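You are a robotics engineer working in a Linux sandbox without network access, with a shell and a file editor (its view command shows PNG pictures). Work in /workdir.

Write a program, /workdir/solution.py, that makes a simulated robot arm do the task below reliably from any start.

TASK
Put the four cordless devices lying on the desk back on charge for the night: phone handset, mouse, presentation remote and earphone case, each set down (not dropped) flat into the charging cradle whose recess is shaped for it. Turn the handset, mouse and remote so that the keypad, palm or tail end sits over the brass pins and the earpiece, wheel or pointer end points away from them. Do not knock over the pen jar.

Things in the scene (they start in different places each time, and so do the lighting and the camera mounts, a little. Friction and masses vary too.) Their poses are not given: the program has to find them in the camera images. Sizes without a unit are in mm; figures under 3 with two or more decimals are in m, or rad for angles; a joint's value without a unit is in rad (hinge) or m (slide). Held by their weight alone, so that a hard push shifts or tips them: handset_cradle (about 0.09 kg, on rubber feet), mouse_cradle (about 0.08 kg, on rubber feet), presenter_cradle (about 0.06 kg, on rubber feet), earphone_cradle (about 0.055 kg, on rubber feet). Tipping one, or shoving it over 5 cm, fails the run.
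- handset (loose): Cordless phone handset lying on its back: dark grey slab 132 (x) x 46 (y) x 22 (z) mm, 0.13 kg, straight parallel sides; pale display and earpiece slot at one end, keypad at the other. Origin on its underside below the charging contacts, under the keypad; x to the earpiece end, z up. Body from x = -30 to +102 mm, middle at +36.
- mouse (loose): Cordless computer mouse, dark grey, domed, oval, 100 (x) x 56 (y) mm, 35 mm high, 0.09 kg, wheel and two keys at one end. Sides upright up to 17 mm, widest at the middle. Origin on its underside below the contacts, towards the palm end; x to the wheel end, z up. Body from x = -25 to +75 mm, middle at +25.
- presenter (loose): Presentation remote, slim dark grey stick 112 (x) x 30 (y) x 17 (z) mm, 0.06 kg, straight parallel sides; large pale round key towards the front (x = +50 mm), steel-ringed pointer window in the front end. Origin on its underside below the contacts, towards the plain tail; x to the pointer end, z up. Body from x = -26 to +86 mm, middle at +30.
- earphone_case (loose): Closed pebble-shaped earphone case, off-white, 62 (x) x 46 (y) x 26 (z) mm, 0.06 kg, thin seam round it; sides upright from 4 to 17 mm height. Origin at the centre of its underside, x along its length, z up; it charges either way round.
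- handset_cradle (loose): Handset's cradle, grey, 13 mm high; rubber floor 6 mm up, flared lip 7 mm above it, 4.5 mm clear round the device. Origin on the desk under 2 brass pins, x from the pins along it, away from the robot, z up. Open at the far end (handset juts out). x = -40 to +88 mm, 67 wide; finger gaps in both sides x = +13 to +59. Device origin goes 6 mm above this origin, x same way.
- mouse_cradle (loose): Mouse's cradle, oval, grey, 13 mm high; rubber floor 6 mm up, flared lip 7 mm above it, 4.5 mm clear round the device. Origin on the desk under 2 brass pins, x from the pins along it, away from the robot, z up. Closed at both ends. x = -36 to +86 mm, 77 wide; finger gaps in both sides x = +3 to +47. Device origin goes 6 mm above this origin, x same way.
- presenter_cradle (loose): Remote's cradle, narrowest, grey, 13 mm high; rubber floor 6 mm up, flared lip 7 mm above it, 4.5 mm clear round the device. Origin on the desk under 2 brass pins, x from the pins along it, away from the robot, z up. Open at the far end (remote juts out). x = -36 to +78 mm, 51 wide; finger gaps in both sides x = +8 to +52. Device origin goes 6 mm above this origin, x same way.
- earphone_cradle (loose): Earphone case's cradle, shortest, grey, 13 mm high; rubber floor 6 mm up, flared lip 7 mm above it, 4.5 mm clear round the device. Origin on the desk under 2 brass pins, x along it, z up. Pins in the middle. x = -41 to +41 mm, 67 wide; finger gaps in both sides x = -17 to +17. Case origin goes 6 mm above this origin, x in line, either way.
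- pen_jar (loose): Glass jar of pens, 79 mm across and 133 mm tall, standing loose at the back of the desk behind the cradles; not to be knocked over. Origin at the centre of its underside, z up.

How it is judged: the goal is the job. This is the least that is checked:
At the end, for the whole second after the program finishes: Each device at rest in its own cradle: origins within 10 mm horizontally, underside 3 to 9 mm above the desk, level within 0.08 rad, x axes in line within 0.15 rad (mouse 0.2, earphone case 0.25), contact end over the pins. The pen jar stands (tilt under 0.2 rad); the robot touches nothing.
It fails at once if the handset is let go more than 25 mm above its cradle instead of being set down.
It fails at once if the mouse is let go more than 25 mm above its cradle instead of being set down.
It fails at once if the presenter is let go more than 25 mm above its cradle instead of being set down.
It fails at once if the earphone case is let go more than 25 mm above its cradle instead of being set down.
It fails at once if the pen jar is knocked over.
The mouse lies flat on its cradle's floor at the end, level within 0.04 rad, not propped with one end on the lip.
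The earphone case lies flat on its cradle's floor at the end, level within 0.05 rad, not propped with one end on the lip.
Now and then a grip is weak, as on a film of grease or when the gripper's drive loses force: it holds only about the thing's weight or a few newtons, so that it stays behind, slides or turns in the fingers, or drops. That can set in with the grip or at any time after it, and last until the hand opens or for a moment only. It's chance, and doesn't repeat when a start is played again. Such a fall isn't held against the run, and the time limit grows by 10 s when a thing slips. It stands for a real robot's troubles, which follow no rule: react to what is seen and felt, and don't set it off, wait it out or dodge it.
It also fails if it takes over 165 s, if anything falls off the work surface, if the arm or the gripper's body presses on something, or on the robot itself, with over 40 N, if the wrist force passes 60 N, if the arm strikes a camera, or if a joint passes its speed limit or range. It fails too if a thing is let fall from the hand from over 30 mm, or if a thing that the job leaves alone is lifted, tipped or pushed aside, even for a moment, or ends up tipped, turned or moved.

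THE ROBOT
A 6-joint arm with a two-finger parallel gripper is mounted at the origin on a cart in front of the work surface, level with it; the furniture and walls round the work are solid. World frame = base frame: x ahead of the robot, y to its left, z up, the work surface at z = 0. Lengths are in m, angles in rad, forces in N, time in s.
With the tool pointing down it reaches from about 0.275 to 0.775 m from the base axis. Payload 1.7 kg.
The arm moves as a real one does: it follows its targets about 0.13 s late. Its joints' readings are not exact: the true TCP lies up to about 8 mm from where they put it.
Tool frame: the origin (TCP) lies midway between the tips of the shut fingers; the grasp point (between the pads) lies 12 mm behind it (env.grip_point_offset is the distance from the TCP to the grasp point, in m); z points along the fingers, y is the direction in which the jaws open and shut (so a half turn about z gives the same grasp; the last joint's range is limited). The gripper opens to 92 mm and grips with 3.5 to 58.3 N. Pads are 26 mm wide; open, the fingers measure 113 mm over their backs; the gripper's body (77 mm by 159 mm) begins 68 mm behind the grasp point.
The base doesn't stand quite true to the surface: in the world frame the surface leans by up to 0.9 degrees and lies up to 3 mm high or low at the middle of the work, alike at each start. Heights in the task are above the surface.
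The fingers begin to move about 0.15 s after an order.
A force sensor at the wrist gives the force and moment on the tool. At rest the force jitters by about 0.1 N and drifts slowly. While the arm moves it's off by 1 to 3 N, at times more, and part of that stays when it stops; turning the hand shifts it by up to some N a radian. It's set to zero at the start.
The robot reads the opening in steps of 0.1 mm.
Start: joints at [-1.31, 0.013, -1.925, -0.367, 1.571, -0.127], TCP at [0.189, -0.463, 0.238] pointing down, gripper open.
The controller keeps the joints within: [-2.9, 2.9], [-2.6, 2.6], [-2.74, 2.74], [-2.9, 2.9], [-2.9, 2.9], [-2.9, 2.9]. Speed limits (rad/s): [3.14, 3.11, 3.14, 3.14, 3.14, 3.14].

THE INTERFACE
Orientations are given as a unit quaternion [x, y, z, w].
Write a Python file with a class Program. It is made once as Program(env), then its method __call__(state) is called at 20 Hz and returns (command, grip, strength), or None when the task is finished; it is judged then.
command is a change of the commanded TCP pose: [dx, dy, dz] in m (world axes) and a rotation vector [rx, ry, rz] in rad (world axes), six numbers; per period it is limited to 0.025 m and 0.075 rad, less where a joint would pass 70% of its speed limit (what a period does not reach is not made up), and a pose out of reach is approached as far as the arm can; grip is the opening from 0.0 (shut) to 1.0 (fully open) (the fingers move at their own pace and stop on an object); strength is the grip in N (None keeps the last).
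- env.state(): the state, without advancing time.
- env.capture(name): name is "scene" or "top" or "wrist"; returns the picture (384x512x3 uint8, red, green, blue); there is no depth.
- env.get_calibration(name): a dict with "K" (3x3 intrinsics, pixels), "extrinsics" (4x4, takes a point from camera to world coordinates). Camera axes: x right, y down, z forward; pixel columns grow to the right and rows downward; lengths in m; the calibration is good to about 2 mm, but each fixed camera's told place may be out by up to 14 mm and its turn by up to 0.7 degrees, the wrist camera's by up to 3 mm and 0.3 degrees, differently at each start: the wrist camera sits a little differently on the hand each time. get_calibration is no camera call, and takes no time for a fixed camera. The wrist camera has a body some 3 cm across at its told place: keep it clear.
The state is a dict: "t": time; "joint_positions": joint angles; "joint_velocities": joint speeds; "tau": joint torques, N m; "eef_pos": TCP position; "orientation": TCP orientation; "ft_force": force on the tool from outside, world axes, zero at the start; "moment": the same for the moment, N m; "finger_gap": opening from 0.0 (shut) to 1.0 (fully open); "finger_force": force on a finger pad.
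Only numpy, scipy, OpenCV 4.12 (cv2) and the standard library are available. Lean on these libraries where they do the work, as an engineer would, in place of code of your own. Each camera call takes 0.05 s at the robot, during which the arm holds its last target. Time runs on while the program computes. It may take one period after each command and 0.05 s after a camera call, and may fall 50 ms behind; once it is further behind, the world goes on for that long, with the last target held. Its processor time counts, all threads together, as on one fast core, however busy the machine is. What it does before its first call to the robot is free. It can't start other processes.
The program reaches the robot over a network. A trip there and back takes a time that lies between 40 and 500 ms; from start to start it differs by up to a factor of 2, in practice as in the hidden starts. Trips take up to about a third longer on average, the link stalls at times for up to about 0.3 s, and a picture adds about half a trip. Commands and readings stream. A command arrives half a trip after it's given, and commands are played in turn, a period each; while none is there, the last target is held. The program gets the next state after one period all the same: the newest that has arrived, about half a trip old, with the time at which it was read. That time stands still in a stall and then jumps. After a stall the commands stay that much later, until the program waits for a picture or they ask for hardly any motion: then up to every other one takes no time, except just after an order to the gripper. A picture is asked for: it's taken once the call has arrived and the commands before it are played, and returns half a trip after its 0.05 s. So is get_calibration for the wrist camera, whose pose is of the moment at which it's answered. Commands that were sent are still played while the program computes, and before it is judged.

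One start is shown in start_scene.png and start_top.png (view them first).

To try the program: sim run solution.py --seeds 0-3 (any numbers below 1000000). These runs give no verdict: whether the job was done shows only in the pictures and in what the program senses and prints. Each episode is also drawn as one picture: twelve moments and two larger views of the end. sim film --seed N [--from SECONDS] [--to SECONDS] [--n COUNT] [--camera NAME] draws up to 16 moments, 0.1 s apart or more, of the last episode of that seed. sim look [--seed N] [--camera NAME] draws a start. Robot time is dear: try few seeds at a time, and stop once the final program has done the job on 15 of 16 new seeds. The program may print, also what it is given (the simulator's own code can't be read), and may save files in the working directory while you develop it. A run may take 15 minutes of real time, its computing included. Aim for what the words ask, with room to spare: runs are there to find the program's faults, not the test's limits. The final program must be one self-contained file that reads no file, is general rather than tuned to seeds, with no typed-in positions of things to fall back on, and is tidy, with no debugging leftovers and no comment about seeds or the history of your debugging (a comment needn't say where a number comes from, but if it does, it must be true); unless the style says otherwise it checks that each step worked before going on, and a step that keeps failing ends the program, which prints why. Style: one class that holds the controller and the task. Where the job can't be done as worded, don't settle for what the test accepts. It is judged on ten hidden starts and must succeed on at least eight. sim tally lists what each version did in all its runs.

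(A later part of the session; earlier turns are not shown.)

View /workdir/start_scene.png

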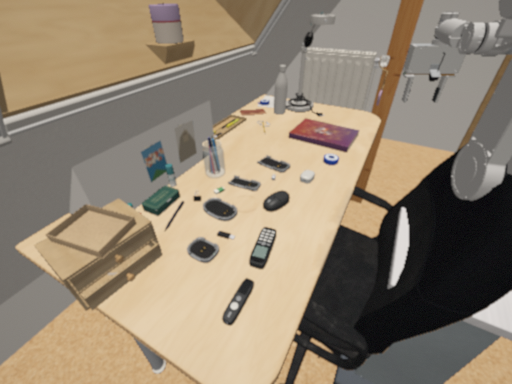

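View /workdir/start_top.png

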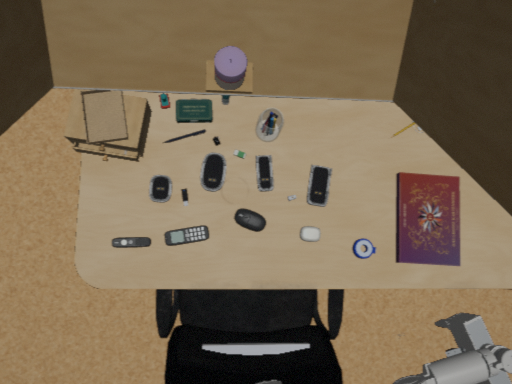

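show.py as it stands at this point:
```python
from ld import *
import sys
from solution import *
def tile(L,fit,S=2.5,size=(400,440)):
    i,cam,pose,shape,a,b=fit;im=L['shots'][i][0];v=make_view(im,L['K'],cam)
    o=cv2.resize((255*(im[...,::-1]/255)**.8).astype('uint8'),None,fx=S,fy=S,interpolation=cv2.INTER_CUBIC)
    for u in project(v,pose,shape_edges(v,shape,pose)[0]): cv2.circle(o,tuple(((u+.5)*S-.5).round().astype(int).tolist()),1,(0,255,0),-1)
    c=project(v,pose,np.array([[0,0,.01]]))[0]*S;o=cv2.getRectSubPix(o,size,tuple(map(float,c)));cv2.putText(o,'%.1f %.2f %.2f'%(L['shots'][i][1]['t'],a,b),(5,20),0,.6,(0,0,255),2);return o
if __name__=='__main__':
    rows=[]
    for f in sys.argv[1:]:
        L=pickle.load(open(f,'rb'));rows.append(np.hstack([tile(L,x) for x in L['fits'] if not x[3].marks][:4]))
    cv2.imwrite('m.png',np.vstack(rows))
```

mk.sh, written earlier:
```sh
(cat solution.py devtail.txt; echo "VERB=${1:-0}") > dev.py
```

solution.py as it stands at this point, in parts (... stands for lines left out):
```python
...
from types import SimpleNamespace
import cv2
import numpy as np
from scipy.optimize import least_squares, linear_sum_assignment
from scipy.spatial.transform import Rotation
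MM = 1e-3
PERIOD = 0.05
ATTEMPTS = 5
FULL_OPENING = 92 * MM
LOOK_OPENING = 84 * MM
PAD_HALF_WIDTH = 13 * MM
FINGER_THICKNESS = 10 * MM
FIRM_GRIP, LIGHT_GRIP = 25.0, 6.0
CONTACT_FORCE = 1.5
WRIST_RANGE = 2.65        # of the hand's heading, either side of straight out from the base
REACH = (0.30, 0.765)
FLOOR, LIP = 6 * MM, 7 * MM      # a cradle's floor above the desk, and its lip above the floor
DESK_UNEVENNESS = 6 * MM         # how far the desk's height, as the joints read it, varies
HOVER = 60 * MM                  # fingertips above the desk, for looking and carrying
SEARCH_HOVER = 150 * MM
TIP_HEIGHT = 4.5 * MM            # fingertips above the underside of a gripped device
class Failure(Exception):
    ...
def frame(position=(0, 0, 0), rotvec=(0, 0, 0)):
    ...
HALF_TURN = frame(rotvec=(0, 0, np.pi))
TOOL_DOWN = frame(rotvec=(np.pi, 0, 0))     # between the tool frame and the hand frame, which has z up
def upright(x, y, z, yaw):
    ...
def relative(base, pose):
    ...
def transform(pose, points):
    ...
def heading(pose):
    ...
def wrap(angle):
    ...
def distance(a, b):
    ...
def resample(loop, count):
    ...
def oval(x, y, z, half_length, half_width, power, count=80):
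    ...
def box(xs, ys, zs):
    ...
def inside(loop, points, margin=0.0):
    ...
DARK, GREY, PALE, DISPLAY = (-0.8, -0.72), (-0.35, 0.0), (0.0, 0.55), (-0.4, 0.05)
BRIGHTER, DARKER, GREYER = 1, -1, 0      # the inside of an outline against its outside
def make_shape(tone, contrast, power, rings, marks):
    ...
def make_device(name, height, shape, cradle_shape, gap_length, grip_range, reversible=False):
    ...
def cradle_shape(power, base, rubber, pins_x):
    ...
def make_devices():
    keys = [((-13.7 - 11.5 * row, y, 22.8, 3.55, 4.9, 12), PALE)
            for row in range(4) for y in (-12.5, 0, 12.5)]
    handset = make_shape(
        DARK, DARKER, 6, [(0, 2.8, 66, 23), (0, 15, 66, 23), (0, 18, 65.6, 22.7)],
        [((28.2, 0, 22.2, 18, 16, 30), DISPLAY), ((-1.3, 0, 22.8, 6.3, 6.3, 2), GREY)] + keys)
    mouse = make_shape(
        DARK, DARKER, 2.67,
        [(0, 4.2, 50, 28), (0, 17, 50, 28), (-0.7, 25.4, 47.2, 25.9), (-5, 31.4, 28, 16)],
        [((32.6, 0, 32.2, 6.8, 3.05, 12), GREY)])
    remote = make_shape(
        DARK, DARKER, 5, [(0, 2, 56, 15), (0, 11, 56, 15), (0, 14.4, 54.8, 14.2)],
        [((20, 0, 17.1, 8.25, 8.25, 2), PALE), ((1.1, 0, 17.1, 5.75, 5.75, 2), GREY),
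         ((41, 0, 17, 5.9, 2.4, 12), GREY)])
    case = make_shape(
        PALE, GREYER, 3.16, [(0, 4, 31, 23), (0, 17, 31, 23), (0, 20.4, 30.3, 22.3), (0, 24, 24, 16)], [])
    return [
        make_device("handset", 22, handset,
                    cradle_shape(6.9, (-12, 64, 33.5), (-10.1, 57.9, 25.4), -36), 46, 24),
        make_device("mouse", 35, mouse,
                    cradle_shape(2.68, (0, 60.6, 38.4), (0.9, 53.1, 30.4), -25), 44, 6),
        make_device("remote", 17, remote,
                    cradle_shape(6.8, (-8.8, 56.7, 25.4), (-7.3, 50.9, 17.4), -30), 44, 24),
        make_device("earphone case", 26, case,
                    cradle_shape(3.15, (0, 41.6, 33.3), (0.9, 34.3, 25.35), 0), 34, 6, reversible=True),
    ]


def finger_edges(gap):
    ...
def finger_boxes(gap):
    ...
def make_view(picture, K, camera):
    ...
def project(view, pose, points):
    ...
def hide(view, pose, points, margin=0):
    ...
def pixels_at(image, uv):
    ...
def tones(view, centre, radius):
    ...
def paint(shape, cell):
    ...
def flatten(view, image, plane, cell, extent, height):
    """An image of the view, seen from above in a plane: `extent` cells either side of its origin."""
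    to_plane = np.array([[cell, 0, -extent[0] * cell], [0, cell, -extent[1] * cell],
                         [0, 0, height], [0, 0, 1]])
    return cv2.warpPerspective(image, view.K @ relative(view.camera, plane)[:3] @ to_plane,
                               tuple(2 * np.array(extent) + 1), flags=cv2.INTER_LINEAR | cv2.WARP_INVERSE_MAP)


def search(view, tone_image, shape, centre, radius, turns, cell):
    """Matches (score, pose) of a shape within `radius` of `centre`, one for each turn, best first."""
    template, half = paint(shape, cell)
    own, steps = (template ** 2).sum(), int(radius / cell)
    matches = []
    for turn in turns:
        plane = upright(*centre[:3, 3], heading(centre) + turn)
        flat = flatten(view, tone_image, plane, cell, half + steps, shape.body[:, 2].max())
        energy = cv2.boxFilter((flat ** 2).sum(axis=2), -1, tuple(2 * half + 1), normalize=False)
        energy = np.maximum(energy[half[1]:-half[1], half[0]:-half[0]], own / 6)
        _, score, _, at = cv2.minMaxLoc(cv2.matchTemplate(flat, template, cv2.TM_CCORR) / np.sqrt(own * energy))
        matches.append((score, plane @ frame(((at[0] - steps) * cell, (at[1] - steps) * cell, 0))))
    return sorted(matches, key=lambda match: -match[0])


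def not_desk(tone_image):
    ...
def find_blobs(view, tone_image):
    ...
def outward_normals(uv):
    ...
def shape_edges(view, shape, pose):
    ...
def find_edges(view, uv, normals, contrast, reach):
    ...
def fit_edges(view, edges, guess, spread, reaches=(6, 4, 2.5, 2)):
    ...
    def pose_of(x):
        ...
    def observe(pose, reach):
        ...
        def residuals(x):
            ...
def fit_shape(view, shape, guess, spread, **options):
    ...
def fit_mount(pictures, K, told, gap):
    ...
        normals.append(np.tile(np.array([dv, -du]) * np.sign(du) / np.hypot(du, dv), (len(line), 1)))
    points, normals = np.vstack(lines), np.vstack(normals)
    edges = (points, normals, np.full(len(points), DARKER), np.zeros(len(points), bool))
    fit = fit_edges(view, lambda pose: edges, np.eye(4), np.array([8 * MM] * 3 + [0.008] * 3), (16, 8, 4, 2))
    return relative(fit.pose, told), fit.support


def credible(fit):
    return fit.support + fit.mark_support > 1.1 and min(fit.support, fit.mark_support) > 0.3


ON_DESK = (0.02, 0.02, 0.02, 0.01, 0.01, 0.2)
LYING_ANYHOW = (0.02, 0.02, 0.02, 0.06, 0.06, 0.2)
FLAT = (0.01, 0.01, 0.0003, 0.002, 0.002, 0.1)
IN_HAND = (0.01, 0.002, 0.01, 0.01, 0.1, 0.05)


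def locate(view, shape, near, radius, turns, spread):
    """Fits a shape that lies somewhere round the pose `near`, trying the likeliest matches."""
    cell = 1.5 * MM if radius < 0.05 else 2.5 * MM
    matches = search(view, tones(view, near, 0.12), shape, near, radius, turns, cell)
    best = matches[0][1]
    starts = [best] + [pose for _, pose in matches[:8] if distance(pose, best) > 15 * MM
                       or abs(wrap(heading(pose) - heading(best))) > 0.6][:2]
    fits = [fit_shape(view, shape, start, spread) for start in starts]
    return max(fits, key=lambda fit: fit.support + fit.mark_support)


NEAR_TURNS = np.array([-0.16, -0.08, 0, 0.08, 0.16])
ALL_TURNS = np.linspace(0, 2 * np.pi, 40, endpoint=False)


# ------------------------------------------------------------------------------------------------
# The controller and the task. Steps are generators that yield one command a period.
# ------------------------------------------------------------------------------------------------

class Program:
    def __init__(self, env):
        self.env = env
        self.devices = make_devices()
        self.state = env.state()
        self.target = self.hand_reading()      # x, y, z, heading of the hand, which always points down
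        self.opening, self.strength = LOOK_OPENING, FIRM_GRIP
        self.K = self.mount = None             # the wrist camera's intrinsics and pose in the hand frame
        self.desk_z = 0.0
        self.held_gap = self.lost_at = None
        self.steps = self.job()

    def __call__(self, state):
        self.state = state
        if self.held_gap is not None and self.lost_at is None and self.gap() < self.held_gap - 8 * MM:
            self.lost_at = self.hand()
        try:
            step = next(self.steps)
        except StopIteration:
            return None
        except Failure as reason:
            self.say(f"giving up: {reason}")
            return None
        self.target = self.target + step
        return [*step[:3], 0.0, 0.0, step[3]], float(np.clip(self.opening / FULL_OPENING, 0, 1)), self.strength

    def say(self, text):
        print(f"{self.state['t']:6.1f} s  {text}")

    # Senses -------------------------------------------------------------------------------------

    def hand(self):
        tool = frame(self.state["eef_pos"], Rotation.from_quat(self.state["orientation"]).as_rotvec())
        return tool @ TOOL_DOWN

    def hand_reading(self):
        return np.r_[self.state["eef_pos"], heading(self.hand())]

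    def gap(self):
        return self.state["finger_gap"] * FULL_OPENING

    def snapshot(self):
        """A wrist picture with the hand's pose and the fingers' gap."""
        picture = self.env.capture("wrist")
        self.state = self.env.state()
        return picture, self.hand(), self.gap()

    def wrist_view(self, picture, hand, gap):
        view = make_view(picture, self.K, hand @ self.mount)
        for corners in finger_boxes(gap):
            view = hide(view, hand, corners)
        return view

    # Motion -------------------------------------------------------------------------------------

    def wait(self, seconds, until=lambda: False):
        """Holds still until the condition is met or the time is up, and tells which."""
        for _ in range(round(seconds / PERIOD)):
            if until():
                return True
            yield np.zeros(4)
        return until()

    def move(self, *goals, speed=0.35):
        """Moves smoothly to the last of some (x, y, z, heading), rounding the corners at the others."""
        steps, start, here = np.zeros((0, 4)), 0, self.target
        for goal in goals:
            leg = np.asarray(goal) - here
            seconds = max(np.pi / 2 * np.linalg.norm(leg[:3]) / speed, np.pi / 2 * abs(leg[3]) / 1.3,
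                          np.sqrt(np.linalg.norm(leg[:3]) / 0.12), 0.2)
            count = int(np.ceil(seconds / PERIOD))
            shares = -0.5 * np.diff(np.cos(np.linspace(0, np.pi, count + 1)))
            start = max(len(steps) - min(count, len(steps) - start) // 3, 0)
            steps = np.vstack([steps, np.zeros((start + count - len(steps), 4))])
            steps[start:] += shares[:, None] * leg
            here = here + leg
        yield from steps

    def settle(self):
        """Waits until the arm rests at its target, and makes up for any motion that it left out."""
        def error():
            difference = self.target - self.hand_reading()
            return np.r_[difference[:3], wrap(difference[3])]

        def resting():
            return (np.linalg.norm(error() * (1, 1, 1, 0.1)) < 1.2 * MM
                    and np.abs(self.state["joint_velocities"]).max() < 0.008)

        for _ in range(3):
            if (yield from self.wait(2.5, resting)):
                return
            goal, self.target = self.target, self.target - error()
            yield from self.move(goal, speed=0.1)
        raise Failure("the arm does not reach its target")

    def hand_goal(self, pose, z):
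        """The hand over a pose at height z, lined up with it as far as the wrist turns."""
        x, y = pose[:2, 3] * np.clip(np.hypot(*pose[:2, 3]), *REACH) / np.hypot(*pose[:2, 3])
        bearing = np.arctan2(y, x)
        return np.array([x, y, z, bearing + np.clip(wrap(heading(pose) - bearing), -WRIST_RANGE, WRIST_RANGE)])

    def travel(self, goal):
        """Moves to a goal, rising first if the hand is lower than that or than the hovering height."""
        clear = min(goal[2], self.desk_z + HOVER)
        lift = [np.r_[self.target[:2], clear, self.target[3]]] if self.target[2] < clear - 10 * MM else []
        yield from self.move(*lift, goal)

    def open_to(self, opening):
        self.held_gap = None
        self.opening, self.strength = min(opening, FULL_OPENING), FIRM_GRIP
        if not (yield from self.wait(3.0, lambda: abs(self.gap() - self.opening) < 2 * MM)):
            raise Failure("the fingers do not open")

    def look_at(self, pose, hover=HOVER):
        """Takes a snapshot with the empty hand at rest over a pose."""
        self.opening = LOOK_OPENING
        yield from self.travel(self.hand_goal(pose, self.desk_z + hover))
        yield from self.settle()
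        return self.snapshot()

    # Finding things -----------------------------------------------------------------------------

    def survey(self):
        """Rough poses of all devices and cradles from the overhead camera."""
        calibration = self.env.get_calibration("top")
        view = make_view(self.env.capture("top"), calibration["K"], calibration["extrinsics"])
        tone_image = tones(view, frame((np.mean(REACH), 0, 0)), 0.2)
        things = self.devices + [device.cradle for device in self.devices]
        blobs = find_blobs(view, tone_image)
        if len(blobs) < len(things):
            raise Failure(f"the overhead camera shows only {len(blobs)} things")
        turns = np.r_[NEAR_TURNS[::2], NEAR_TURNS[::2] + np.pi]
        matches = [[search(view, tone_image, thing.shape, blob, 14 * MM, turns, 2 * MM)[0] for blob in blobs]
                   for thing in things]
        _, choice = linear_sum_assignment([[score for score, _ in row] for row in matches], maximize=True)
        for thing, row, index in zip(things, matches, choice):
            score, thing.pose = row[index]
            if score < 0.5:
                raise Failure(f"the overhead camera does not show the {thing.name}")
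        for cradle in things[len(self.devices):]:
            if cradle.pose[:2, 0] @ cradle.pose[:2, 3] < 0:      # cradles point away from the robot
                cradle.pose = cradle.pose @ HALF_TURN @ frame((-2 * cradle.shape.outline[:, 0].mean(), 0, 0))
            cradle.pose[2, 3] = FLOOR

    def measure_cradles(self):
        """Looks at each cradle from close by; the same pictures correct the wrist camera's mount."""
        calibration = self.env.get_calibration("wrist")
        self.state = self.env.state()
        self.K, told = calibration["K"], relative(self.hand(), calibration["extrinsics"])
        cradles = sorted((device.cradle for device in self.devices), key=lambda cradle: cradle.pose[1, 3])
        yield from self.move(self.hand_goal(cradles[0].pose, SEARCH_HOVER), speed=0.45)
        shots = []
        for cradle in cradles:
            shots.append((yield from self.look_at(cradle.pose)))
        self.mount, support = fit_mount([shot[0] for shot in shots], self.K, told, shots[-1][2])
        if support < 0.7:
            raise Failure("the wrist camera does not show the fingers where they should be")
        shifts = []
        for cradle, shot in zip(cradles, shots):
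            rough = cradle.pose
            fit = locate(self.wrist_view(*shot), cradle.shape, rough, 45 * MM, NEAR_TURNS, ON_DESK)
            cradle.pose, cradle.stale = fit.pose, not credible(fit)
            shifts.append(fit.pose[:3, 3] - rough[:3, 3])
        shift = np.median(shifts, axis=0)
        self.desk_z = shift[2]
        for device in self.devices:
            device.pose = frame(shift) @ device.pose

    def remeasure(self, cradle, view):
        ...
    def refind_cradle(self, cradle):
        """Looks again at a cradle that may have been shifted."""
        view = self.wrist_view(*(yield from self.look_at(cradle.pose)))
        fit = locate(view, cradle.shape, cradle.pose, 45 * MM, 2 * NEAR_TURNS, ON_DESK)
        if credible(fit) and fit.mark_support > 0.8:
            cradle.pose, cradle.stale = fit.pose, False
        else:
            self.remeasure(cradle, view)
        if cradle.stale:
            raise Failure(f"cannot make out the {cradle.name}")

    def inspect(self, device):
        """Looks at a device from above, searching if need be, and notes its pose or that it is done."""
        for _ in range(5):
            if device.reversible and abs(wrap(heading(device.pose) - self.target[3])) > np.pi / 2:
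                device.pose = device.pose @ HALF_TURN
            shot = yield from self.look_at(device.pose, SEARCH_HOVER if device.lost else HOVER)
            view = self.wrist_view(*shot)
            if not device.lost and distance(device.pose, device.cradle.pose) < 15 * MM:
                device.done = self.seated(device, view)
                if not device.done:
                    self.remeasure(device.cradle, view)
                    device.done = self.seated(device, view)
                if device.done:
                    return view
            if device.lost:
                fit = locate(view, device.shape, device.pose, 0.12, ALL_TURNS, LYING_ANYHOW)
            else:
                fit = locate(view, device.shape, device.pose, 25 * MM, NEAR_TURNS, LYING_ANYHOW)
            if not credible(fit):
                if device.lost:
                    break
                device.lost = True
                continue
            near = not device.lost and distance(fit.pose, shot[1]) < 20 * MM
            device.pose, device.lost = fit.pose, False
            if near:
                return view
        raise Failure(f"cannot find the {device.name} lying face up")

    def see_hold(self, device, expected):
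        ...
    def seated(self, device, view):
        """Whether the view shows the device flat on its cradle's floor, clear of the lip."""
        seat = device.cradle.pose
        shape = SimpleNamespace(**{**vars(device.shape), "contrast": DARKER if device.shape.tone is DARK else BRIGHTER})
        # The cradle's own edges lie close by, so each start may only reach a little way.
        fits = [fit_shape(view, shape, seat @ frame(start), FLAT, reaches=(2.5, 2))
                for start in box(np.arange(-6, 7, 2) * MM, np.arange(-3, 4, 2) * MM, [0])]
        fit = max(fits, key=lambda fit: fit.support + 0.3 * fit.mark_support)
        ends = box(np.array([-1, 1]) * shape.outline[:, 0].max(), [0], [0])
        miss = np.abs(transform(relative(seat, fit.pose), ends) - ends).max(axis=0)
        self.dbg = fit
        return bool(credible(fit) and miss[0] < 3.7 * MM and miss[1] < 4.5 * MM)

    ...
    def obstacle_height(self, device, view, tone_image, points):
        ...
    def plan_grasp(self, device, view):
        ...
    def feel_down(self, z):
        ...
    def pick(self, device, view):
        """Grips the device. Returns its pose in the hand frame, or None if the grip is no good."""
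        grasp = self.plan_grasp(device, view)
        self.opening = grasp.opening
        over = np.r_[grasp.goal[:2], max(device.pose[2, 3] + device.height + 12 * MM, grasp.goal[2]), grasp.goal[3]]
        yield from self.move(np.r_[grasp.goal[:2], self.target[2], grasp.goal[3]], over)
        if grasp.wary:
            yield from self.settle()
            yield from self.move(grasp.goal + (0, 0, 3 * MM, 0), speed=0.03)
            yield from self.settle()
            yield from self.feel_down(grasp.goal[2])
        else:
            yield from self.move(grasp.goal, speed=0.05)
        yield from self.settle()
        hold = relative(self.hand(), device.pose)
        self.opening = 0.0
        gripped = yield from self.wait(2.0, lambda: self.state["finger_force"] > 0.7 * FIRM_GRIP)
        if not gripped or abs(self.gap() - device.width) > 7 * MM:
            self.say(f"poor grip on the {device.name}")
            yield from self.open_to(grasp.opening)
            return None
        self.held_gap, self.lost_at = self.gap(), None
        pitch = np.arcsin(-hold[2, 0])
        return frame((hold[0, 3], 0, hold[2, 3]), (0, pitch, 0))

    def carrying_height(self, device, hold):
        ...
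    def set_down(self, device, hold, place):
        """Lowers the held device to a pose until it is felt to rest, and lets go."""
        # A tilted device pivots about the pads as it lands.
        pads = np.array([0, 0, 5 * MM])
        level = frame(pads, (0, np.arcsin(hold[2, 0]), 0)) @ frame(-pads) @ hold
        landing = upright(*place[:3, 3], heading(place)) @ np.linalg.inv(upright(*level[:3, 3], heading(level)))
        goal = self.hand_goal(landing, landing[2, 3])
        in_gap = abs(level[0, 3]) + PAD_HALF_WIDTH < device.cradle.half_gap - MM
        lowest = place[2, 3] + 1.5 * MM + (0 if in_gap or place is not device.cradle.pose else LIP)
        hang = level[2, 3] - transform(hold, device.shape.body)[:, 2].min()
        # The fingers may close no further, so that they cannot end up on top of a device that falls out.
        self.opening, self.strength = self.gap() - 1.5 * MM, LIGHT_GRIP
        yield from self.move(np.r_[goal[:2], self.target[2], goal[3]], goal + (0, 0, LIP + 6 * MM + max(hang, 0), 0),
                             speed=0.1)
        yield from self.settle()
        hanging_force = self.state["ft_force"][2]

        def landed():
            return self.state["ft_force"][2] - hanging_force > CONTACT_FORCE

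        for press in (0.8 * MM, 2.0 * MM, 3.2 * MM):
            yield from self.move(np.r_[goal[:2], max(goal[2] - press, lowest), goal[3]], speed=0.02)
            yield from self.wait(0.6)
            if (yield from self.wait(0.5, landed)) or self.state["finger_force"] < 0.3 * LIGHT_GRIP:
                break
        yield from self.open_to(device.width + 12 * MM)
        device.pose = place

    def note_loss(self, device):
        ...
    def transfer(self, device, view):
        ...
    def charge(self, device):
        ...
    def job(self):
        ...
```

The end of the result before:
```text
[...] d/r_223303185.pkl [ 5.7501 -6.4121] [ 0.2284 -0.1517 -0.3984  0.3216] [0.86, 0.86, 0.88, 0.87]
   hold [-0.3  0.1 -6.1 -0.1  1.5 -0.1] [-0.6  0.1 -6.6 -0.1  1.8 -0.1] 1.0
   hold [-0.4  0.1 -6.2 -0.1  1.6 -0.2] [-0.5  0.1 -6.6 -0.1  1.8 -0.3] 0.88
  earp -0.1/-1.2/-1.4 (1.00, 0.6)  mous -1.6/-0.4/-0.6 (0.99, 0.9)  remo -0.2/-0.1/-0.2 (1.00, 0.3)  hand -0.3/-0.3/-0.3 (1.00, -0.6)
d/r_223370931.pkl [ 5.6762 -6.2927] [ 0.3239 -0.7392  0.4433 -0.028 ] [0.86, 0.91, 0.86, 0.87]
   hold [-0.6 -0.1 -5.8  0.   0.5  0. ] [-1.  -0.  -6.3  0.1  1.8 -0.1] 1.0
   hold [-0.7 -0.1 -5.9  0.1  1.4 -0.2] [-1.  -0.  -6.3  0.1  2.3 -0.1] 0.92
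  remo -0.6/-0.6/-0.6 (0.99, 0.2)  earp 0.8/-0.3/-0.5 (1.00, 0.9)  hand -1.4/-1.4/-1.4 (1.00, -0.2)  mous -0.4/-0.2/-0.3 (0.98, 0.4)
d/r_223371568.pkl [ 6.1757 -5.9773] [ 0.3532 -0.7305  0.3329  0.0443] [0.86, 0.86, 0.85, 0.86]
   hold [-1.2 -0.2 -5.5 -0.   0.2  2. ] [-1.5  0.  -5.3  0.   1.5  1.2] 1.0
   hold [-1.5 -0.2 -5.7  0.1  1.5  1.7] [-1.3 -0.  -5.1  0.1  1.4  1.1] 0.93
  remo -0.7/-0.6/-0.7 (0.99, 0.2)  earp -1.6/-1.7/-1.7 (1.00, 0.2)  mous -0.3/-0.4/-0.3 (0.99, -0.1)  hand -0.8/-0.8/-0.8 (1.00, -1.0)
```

```bash
cd /workdir; python3 - <<'E'
s=open('solution.py').read()
def rep(a,b):
    global s
    assert a in s,a
    s=s.replace(a,b)
rep("[(0, 4, 31, 23), (0, 17, 31, 23), (0, 20.4, 30.3, 22.3), (0, 24, 24, 16)], [])","\n        [(0, 4, 30.8, 22.85), (0, 17, 30.8, 22.85), (0, 20.4, 30, 22.1), (0, 24, 24, 16)], [])")
rep("3.16, \n","3.16,\n")
rep("[(0, 2, 56, 15), (0, 11, 56, 15), (0, 14.4, 54.8, 14.2)]","[(0, 1.5, 56, 15), (0, 10.5, 56, 15), (0, 13.9, 54.8, 14.2)]")
rep("(20, 0, 17.1,","(20, 0, 16.6,");rep("(1.1, 0, 17.1,","(1.1, 0, 16.6,");rep("(41, 0, 17,","(41, 0, 16.5,")
rep("(0.8 * MM, 2.0 * MM, 3.2 * MM)","(0.9 * MM, 2.0 * MM, 3.2 * MM)")
rep('''def locate(view, shape, near, radius, turns, spread):
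    """Fits a shape that lies somewhere round the pose `near`, trying the likeliest matches."""''','''def locate(view, shape, near, radius, turns, may_tilt=False):
    """Fits a shape that lies somewhere round the pose `near`, trying the likeliest matches."""''')
rep('''    fits = [fit_shape(view, shape, start, spread) for start in starts]
    return max(fits, key=lambda fit: fit.support + fit.mark_support)
''','''    fit = best_fit(fit_shape(view, shape, start, ON_DESK) for start in starts)
    if may_tilt and fit.support < 0.95:
        return best_fit([fit] + [fit_shape(view, shape, start @ frame((0, 0, rise)), TILTED)
                                 for start in starts for rise in (0, FLOOR + LIP)])
    return fit
''')
rep("def credible(fit):","def best_fit(fits):\n    return max(fits, key=lambda fit: fit.support + 0.5 * fit.mark_support)\n\n\ndef credible(fit):")
rep("NEAR_TURNS, ON_DESK)","NEAR_TURNS)");rep("TURNS, LYING_ANYHOW)","TURNS, may_tilt=True)");rep("LYING_ANYHOW = (0.02, 0.02, 0.02, 0.06, 0.06, 0.2)","TILTED = (0.02, 0.02, 0.02, 0.1, 0.1, 0.2)")
rep('''        fits = [fit_shape(view, shape, seat @ frame(start), FLAT, reaches=(2.5, 2))
                for start in box(np.arange(-6, 7, 2) * MM, np.arange(-3, 4, 2) * MM, [0])]
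        fit = max(fits, key=lambda fit: fit.support + 0.3 * fit.mark_support)
''','''        fit = best_fit(fit_shape(view, shape, seat @ frame(start), FLAT, reaches=(2.5, 2))
                       for start in box(np.arange(-6, 7, 2) * MM, np.arange(-3, 4, 2) * MM, [0]))
''')
a=s.index("    def travel(");b=s.index("    # Finding things")
s=s[:a]+'''    def open_to(self, opening):
        self.held_gap = None
        self.opening = min(opening, FULL_OPENING)
        if not (yield from self.wait(3.0, lambda: abs(self.gap() - self.opening) < 2 * MM)):
            raise Failure("the fingers do not open")

    def look_at(self, pose, hover=HOVER):
        """Takes a snapshot with the empty hand at rest over a pose. A low hand first rises straight up."""
        clear = self.desk_z + HOVER
        goals = [self.hand_goal(pose, self.desk_z + hover)]
        if self.target[2] < clear - 10 * MM:
            goals.insert(0, np.r_[self.target[:2], clear, self.target[3]])
        for step in self.move(*goals):
            if self.target[2] > clear - 15 * MM:
                self.opening = LOOK_OPENING
            yield step
        yield from self.settle()
        return self.snapshot()

'''+s[b:]
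rep("        self.opening = 0.0\n","        self.opening, self.strength = 0.0, FIRM_GRIP\n")
rep('''        self.desk_z = shift[2]''','''        self.desk_z = shift[2]''')
open('solution.py','w').write(s)
s=open('devtail.txt').read()
s=s.replace("def locate(view, shape, near, *a):","def locate(view, shape, near, *a, **k):").replace("_loc(view, shape, near, *a)","_loc(view, shape, near, *a, **k)").replace("if VERB: print('      locate'","if VERB or f.support<.8 or abs(f.pose[2,2])<.999: print('      locate'")
open('devtail.txt','w').write(s)
E
cat > inject.txt <<'E'

_P2=Program
class Program(_P2):
    n=0
    def set_down(s,d,h,p):
        if d.attempts==1 and s.n<3 and p is d.cradle.pose:
            s.n+=1; r=np.random.default_rng()
            if MODE=='wide': o=(r.uniform(-.075,0),r.uniform(-.045,.045),r.uniform(-.2,.9))
            else: o=(r.choice([-1,1])*r.uniform(.004,.014),r.uniform(-.008,.008),r.uniform(-.15,.15))
            print('   INJECT',d.name,np.array(o)*[1000,1000,57.3])
            q=p@upright(o[0],o[1],0,o[2]); g=s.hand_goal(q,p[2,3]+.011-h[2,3])
            yield from s.move(np.r_[g[:2],s.target[2],g[3]]); yield from s.move(g,speed=.1)
            yield from s.open_to(d.width+.01); yield from s.move(s.target+[0,0,.04,0])
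            if MODE=='wide':
                s.lost_at=frame((r.uniform(-.03,.03),r.uniform(-.03,.03),0))@q; yield from s.note_loss(d)
            else: d.pose=p
        else: yield from super().set_down(d,h,p)
E
sh mk.sh 0; (cat dev.py inject.txt; echo "MODE='wide'") > devi.py; sim run devi.py --seeds 8-10
```

```text
seed 8: ran (71.9 s, 2.02 s of it while the program computed)
  peaks (forces smoothed over 0.04 s; joint_speed as a share of its limit): {'wrist_N': 5.72, 'joint_speed': 0.49}
  printed:
          mount [ 1.38 -1.65 -1.13] [ 0.03 -0.14 -0.16] 1.0
          hold 21.7 remote [ 0.29  0.09 -4.69 -0.04  0.31  0.05] [ 0.52  0.15 -8.36 -0.68  0.03  0.03] 27.5 24.8
       INJECT remote [-44.79 -37.54  46.11]
      24.7 s  the remote slipped out of the hand
          locate [ 588.48 -234.48    2.74    9.21   -9.28   33.96] sup 0.94 1.00  cpu 0.18
          locate [ 588.41 -234.67    2.22    9.34   -9.39   33.93] sup 0.96 1.00  cpu 0.05
          locate [ 637.8  -202.99   -1.59    0.08    0.42   -9.38] sup 0.71 0.72  cpu 0.02
          locate [ 588.36 -234.77    2.26    9.29   -9.41   33.92] sup 0.95 1.00  cpu 0.06
          grasp remote tip 5.8 open 48.0 True [ 0.94  0.92  5.63 -9.42  9.29 -1.53]
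          down remote contact-pred 8.35 lowest cmd -0.8 Fmax [1.99 2.93 6.12] grip 5.9 dur 4.6
          seat remote [-1.02  0.69 -0.48] True sup 0.71 1.00
      49.3 s  the remote is in its cradle
       INJECT mouse [-69.5   12.25  14.01]
      63.1 s  the mouse slipped out of the hand
          locate [546.42 312.89   4.03  -6.99  -9.77  17.54] sup 0.98 0.83  cpu 0.22
          locate [548.01 316.36   4.09   5.49   7.62  17.33] sup 0.64 0.25  cpu 0.06
          locate [ 620.15  306.01    4.75    2.3     3.4  -177.3 ] sup 0.78 0.08  cpu 0.18
      70.2 s  giving up: cannot find the mouse lying face up
    d/r_223516938.pkl
seed 9: ran (29.35 s, 0.85 s of it while the program computed)
  peaks (forces smoothed over 0.04 s; joint_speed as a share of its limit): {'wrist_N': 1.17, 'joint_speed': 0.44}
  printed:
          mount [ 1.1   0.74 -1.61] [-0.21 -0.07 -0.06] 1.0
          hold 19.7 earphone case [-0.29  0.   -4.86  0.    0.    0.  ] [-0.41 -0.01 -5.56 -0.    1.66  0.06] 44.9 25.0
       INJECT earphone case [-47.23  11.74   7.9 ]
      24.7 s  the earphone case slipped out of the hand
          locate [ 570.92  148.5    -9.58    0.05   -0.01 -126.46] sup 0.32 0.32  cpu 0.27
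      27.5 s  giving up: cannot find the earphone case lying face up
    d/r_223516984.pkl
seed 10: ran (29.5 s, 0.72 s of it while the program computed)
  peaks (forces smoothed over 0.04 s; joint_speed as a share of its limit): {'wrist_N': 1.72, 'joint_speed': 0.43}
  printed:
          mount [ 2.53 -2.    0.99] [-0.04  0.1   0.07] 1.0
       INJECT mouse [-20.29 -15.98   3.91]
      25.3 s  the mouse slipped out of the hand
          locate [ 643.47 -179.73   16.67   -2.68    0.05    1.96] sup 0.53 0.00  cpu 0.18
      27.8 s  giving up: cannot find the mouse lying face up
    d/r_223516931.pkl
seed 8 drawn, picture: /workdir/pics/film_24_8.png
seed 9 drawn, picture: /workdir/pics/film_24_9.png
seed 10 drawn, picture: /workdir/pics/film_24_10.png
3 run
```

```bash
cd /workdir; cat > show2.py <<'E'
from show import *
t=[]
for a in sys.argv[1:]:
    f,ks=a.split(':');L=pickle.load(open('d/r_%s.pkl'%f,'rb'))
    for k in ks.split(','): t.append(tile(L,L['fits'][int(k)],S=2,size=(640,600)))
while len(t)%3: t.append(t[0]*0)
cv2.imwrite('m.png',np.vstack([np.hstack(t[i:i+3]) for i in range(0,len(t),3)]))
E
python3 show2.py 223516938:8,-3,-2,-1 223516984:-1 223516931:-1
```

View /workdir/m.png

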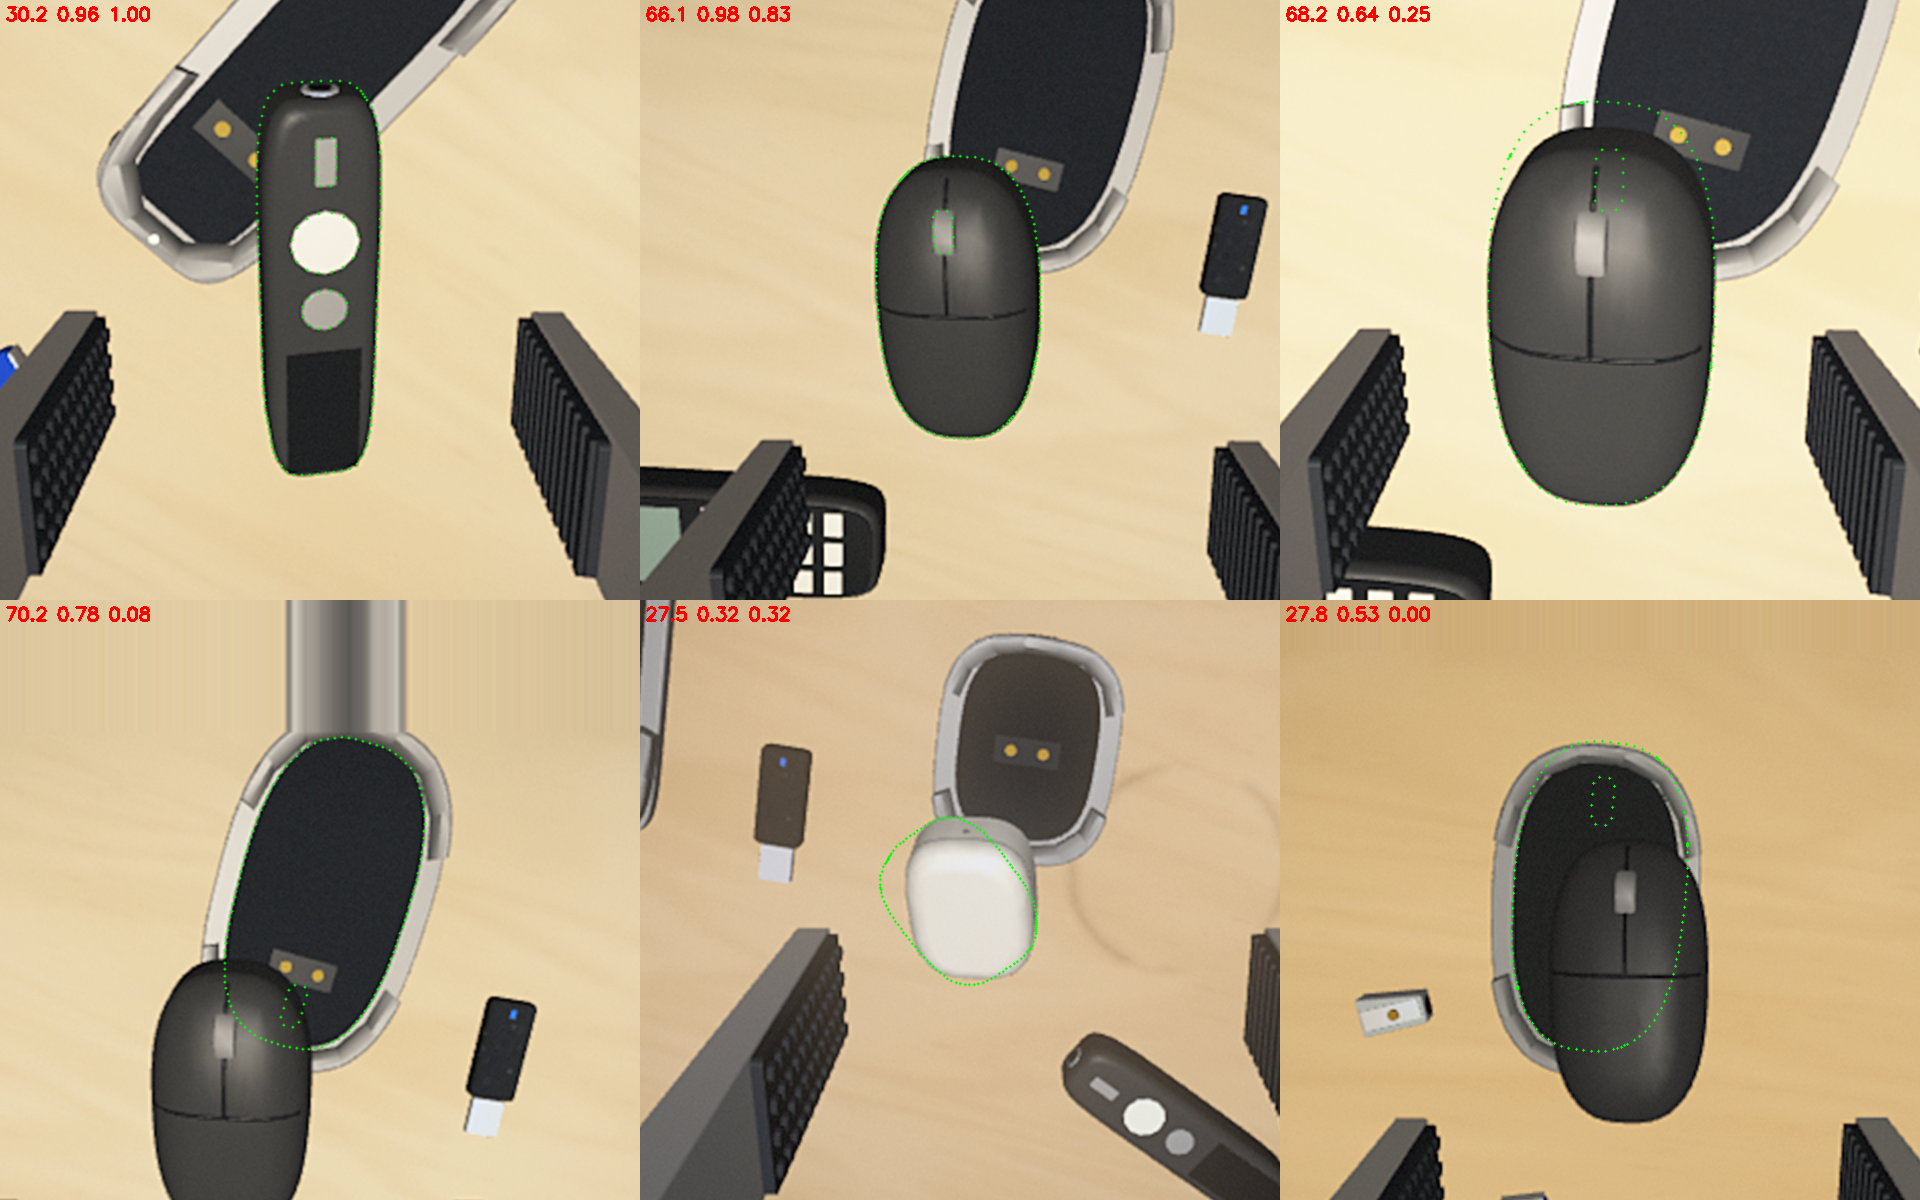

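```bash
cd /workdir; python3 - <<'E'
s=open('solution.py').read()
def rep(a,b):
    global s
    assert a in s,a
    s=s.replace(a,b)
a=s.index("def locate(");b=s.index("NEAR_TURNS =")
s=s[:a]+'''def match_edges(view, shape, centre, radius, turns, count):
    """The best few distinct poses within `radius` of `centre`, by how well edge directions agree."""
    cell = 2 * MM
    half = np.ceil(np.abs(shape.outline[:, :2]).max(axis=0) / cell).astype(int) + 3
    steps = int(radius / cell)
    weights = (-0.6, 0, 1) if shape.contrast == GREYER and not shape.marks else (1 / 3, 1 / 3, 1 / 3)
    grey = cv2.GaussianBlur(view.image @ np.float32(weights), (0, 0), 1.2)
    shown = (view.hidden == 0).astype(np.float32)

    def layer(loops, height):
        """The direction in which the picture should brighten, along some outlines at one height."""
        field = np.zeros((2 * half[1] + 1, 2 * half[0] + 1, 2), np.float32)
        for loop, contrast in loops:
            dense = resample(loop, 4 * len(loop))[:, :2]
            column, row = (dense / cell + half).round().astype(int).T
            field[row, column] = outward_normals(dense) * (1 if contrast == DARKER else -1)
        return field / (field ** 2).sum(), height

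    layers = []
    if shape.tone is not GREY:
        layers.append(layer([(shape.outline, shape.contrast)], shape.outline[0, 2] - 3 * MM))
    if shape.marks:
        layers.append(layer([(mark.loop, mark.contrast) for mark in shape.marks], shape.marks[0].loop[0, 2]))
    matches = []
    for turn in turns:
        plane = upright(*centre[:3, 3], heading(centre) + turn)
        score = 0
        for template, height in layers:
            flat, valid = (flatten(view, image, plane, cell, half + steps, height) for image in (grey, shown))
            slope = np.dstack([cv2.Sobel(flat, -1, 1, 0), cv2.Sobel(flat, -1, 0, 1)]) / 8
            slope *= (valid / (cv2.magnitude(slope[..., 0], slope[..., 1]) + 2))[..., None]
            score = score + cv2.matchTemplate(slope, template, cv2.TM_CCORR)
        for _ in range(2):
            _, top, _, at = cv2.minMaxLoc(score)
            matches.append((top, plane @ frame(((at[0] - steps) * cell, (at[1] - steps) * cell, 0))))
            cv2.circle(score, at, 3, -9, -1)
    poses = []
    for _, pose in sorted(matches, key=lambda match: -match[0]):
        if all(distance(pose, other) > 5 * MM or abs(wrap(heading(pose) - heading(other))) > 0.2 for other in poses):
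            poses.append(pose)
    return poses[:count]


def locate(view, shape, near, radius, turns, may_tilt=False):
    """Fits a shape that lies somewhere round the pose `near`, trying the likeliest matches."""
    starts = match_edges(view, shape, near, radius, turns, count=6)
    fit = best_fit(fit_shape(view, shape, start, ON_DESK) for start in starts[:3])
    if may_tilt and fit.support < 0.95:
        # The match cannot tell the height, so each start is also tried nearer to the camera.
        nearer = [frame(0.045 * (view.camera - start)[:3, 3]) @ start for start in starts]
        return best_fit([fit] + [fit_shape(view, shape, start, TILTED) for start in [near] + starts + nearer])
    return fit


'''+s[b:]
rep('''def search(view, tone_image, shape, centre, radius, turns, cell):
    """Matches (score, pose) of a shape within `radius` of `centre`, one for each turn, best first."""
''','''def match_tones(view, tone_image, shape, centre, radius, turns):
    """The best (score, pose) of a shape within `radius` of `centre`, by how well the tones agree."""
    cell = 2 * MM
''')
rep("    return sorted(matches, key=lambda match: -match[0])\n\n\ndef not_desk","    return max(matches, key=lambda match: match[0])\n\n\ndef not_desk")
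rep("search(view, tone_image, thing.shape, blob, 14 * MM, turns, 2 * MM)[0]","match_tones(view, tone_image, thing.shape, blob, 14 * MM, turns)")
open('solution.py','w').write(s)
E
cat > t4.py <<'E'
from show import *
import glob,time
D=make_devices();TH=D+[d.cradle for d in D]
def d6(p): return np.r_[p[:3,3]*1000, np.degrees(Rotation.from_matrix(p[:3,:3]).as_euler('xyz'))].round(1)
class Env:
    def state(s): return s.st
rng=np.random.default_rng(0);tiles=[];worst={}
for f in sorted(glob.glob('d/r_*')):
    L=pickle.load(open(f,'rb'));e=Env();e.st=L['tr'][0][0];P=Program(e);P.K=L['K'];P.mount=L['mount'];seen=set()
    zd=np.median([x[2][2,3] for x in L['fits'][:4]])-.006
    for i,cam,pose,sh,a,b in L['fits']:
        if a==0 or i in seen: continue
        seen.add(i);d=[d for d in TH if d.shape.body.shape==sh.body.shape and np.allclose(d.shape.body,sh.body,atol=.001)][0]
        P.state=L['shots'][i][1];v=P.wrist_view(L['shots'][i][0],P.hand(),P.gap());h=P.hand();high=h[2,3]>.1;isc='cradle' in d.name
        near=upright(*h[:2,3],zd+.006*isc,heading(h));t=time.time()
        g=locate(v,d.shape,near,.12 if high else .045 if isc else .025,ALL_TURNS if high else NEAR_TURNS,may_tilt=not isc)
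        worst[d.name]=min(worst.get(d.name,1),g.support)
        if high or distance(g.pose,pose)>.002 or not credible(g):
            print(f,i,d.name,d6(g.pose),d6(pose)-d6(g.pose),'%.2f %.2f  %.2fs'%(g.support,g.mark_support,time.time()-t),credible(g));tiles.append(tile(L,(i,v.camera,g.pose,d.shape,g.support,g.mark_support),S=1.5,size=(330,380)))
print(worst)
tiles=tiles[-30:]
while len(tiles)%6: tiles.append(tiles[0]*0)
cv2.imwrite('m.png',np.vstack([np.hstack(tiles[i:i+6]) for i in range(0,len(tiles),6)]))
E
export OMP_NUM_THREADS=1 OPENCV_FOR_THREADS_NUM=1;python3 t4.py
```

View /workdir/m.png

```text
d/r_223216240.pkl 3 handset's cradle [593.1 312.3  -2.5  -0.    0.   -1.3] [  54.7 -488.     0.6    0.4    0.5    6.4] 0.26 0.33  0.07s False
d/r_223303025.pkl 3 mouse's cradle [579.2 302.1  -6.1  -0.   -0.2   3.6] [  53.9 -492.2    4.5    0.     0.2    0.9] 0.23 0.37  0.08s False
d/r_223303035.pkl 3 mouse's cradle [616.7 296.9   3.5  -0.1   0.1  -7.7] [  27.9 -498.9   -4.7    0.3    0.1   -3.3] 0.24 0.37  0.07s False
d/r_223303035.pkl 7 earphone case [645.2 129.9   6.9   2.1 -10.2  -2.3] [-2.9 -1.2 -5.5 -1.9 10.  -2.2] 0.78 0.78  0.16s True
d/r_223303098.pkl 3 mouse's cradle [630.7 299.4   2.5  -0.    0.2  -9.7] [  -0.7 -487.7   -3.8    0.3    0.1   10.1] 0.22 0.36  0.06s False
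d/r_223303098.pkl 15 remote [637.2 299.    4.   -6.4  -0.4  -4.8] [-0.6  2.2 -2.1  6.4  0.5 -0.6] 0.62 1.00  0.23s True
d/r_223303185.pkl 3 handset's cradle [585.5 301.5  -3.4  -0.   -0.3   2. ] [  70.1 -478.5    1.7    0.1    0.7    7.6] 0.30 0.24  0.07s False
d/r_223370931.pkl 3 mouse's cradle [583.1 302.1  -7.1  -0.1  -0.1  -4.3] [  47.7 -491.2    5.4    0.2    0.3    2.8] 0.24 0.35  0.07s False
d/r_223371568.pkl 3 handset's cradle [629.4 292.5 -14.8  -0.1  -0.3  -7.8] [  21.2 -489.9   13.3    0.3    0.7    8.1] 0.27 0.48  0.07s False
d/r_223371568.pkl 7 remote [632.3 292.3   4.1  -6.5  -0.3  -6.5] [-0.5  2.3 -2.2  6.5  0.5 -0.7] 0.61 1.00  0.22s True
d/r_223516931.pkl 3 mouse's cradle [580.3 301.9  -5.9   0.   -0.2  -3. ] [  52.8 -479.3    4.1    0.2    0.3    7. ] 0.21 0.37  0.07s False
d/r_223516931.pkl 7 mouse [ 613.4 -193.3    4.5   -3.     4.8    7.4] [30.1 13.6 12.2  0.3 -4.8 -5.4] 0.68 1.00  0.45s True
d/r_223516938.pkl 3 remote's cradle [622.7 317.5  -1.1  -0.   -0.    3.7] [  15.2 -520.6   -0.2    0.     0.4  -13.2] 0.30 0.40  0.07s False
d/r_223516938.pkl 7 remote [ 588.6 -234.4    3.     9.2   -9.4   34. ] [-0.1 -0.1 -0.3  0.   0.1  0. ] 0.94 1.00  0.45s True
d/r_223516938.pkl 17 mouse [546.4 312.9   4.   -7.   -9.6  17.6] [ 0.   0.   0.   0.  -0.2 -0.1] 0.98 0.83  0.47s True
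d/r_223516938.pkl 18 mouse [546.6 312.7   4.   -7.2  -9.3  17.5] [ 1.4  3.7  0.1 12.7 16.9 -0.2] 0.98 0.83  0.21s True
d/r_223516938.pkl 19 mouse [546.3 312.8   3.8  -7.   -9.5  17.4] [  73.9   -6.8    0.9    9.3   12.9 -194.7] 0.98 0.83  0.48s True
d/r_223516984.pkl 3 handset's cradle [622.8 299.3   3.3  -0.   -0.2   6.8] [  34.6 -472.2   -5.3    0.2    0.6    2.7] 0.29 0.60  0.06s False
d/r_223516984.pkl 7 earphone case [581.2 144.7   3.3  -4.9 -15.1  20.7] [ -10.3    3.8  -12.9    5.    15.1 -147.2] 0.97 0.97  0.28s True
{"handset's cradle": np.float64(0.25877192982456143), 'remote': np.float64(0.525), 'mouse': np.float64(0.6590909090909091), 'earphone case': np.float64(0.775), 'handset': np.float64(0.8636363636363636), "mouse's cradle": np.float64(0.2149122807017544), "remote's cradle": np.float64(0.3018867924528302)}
```

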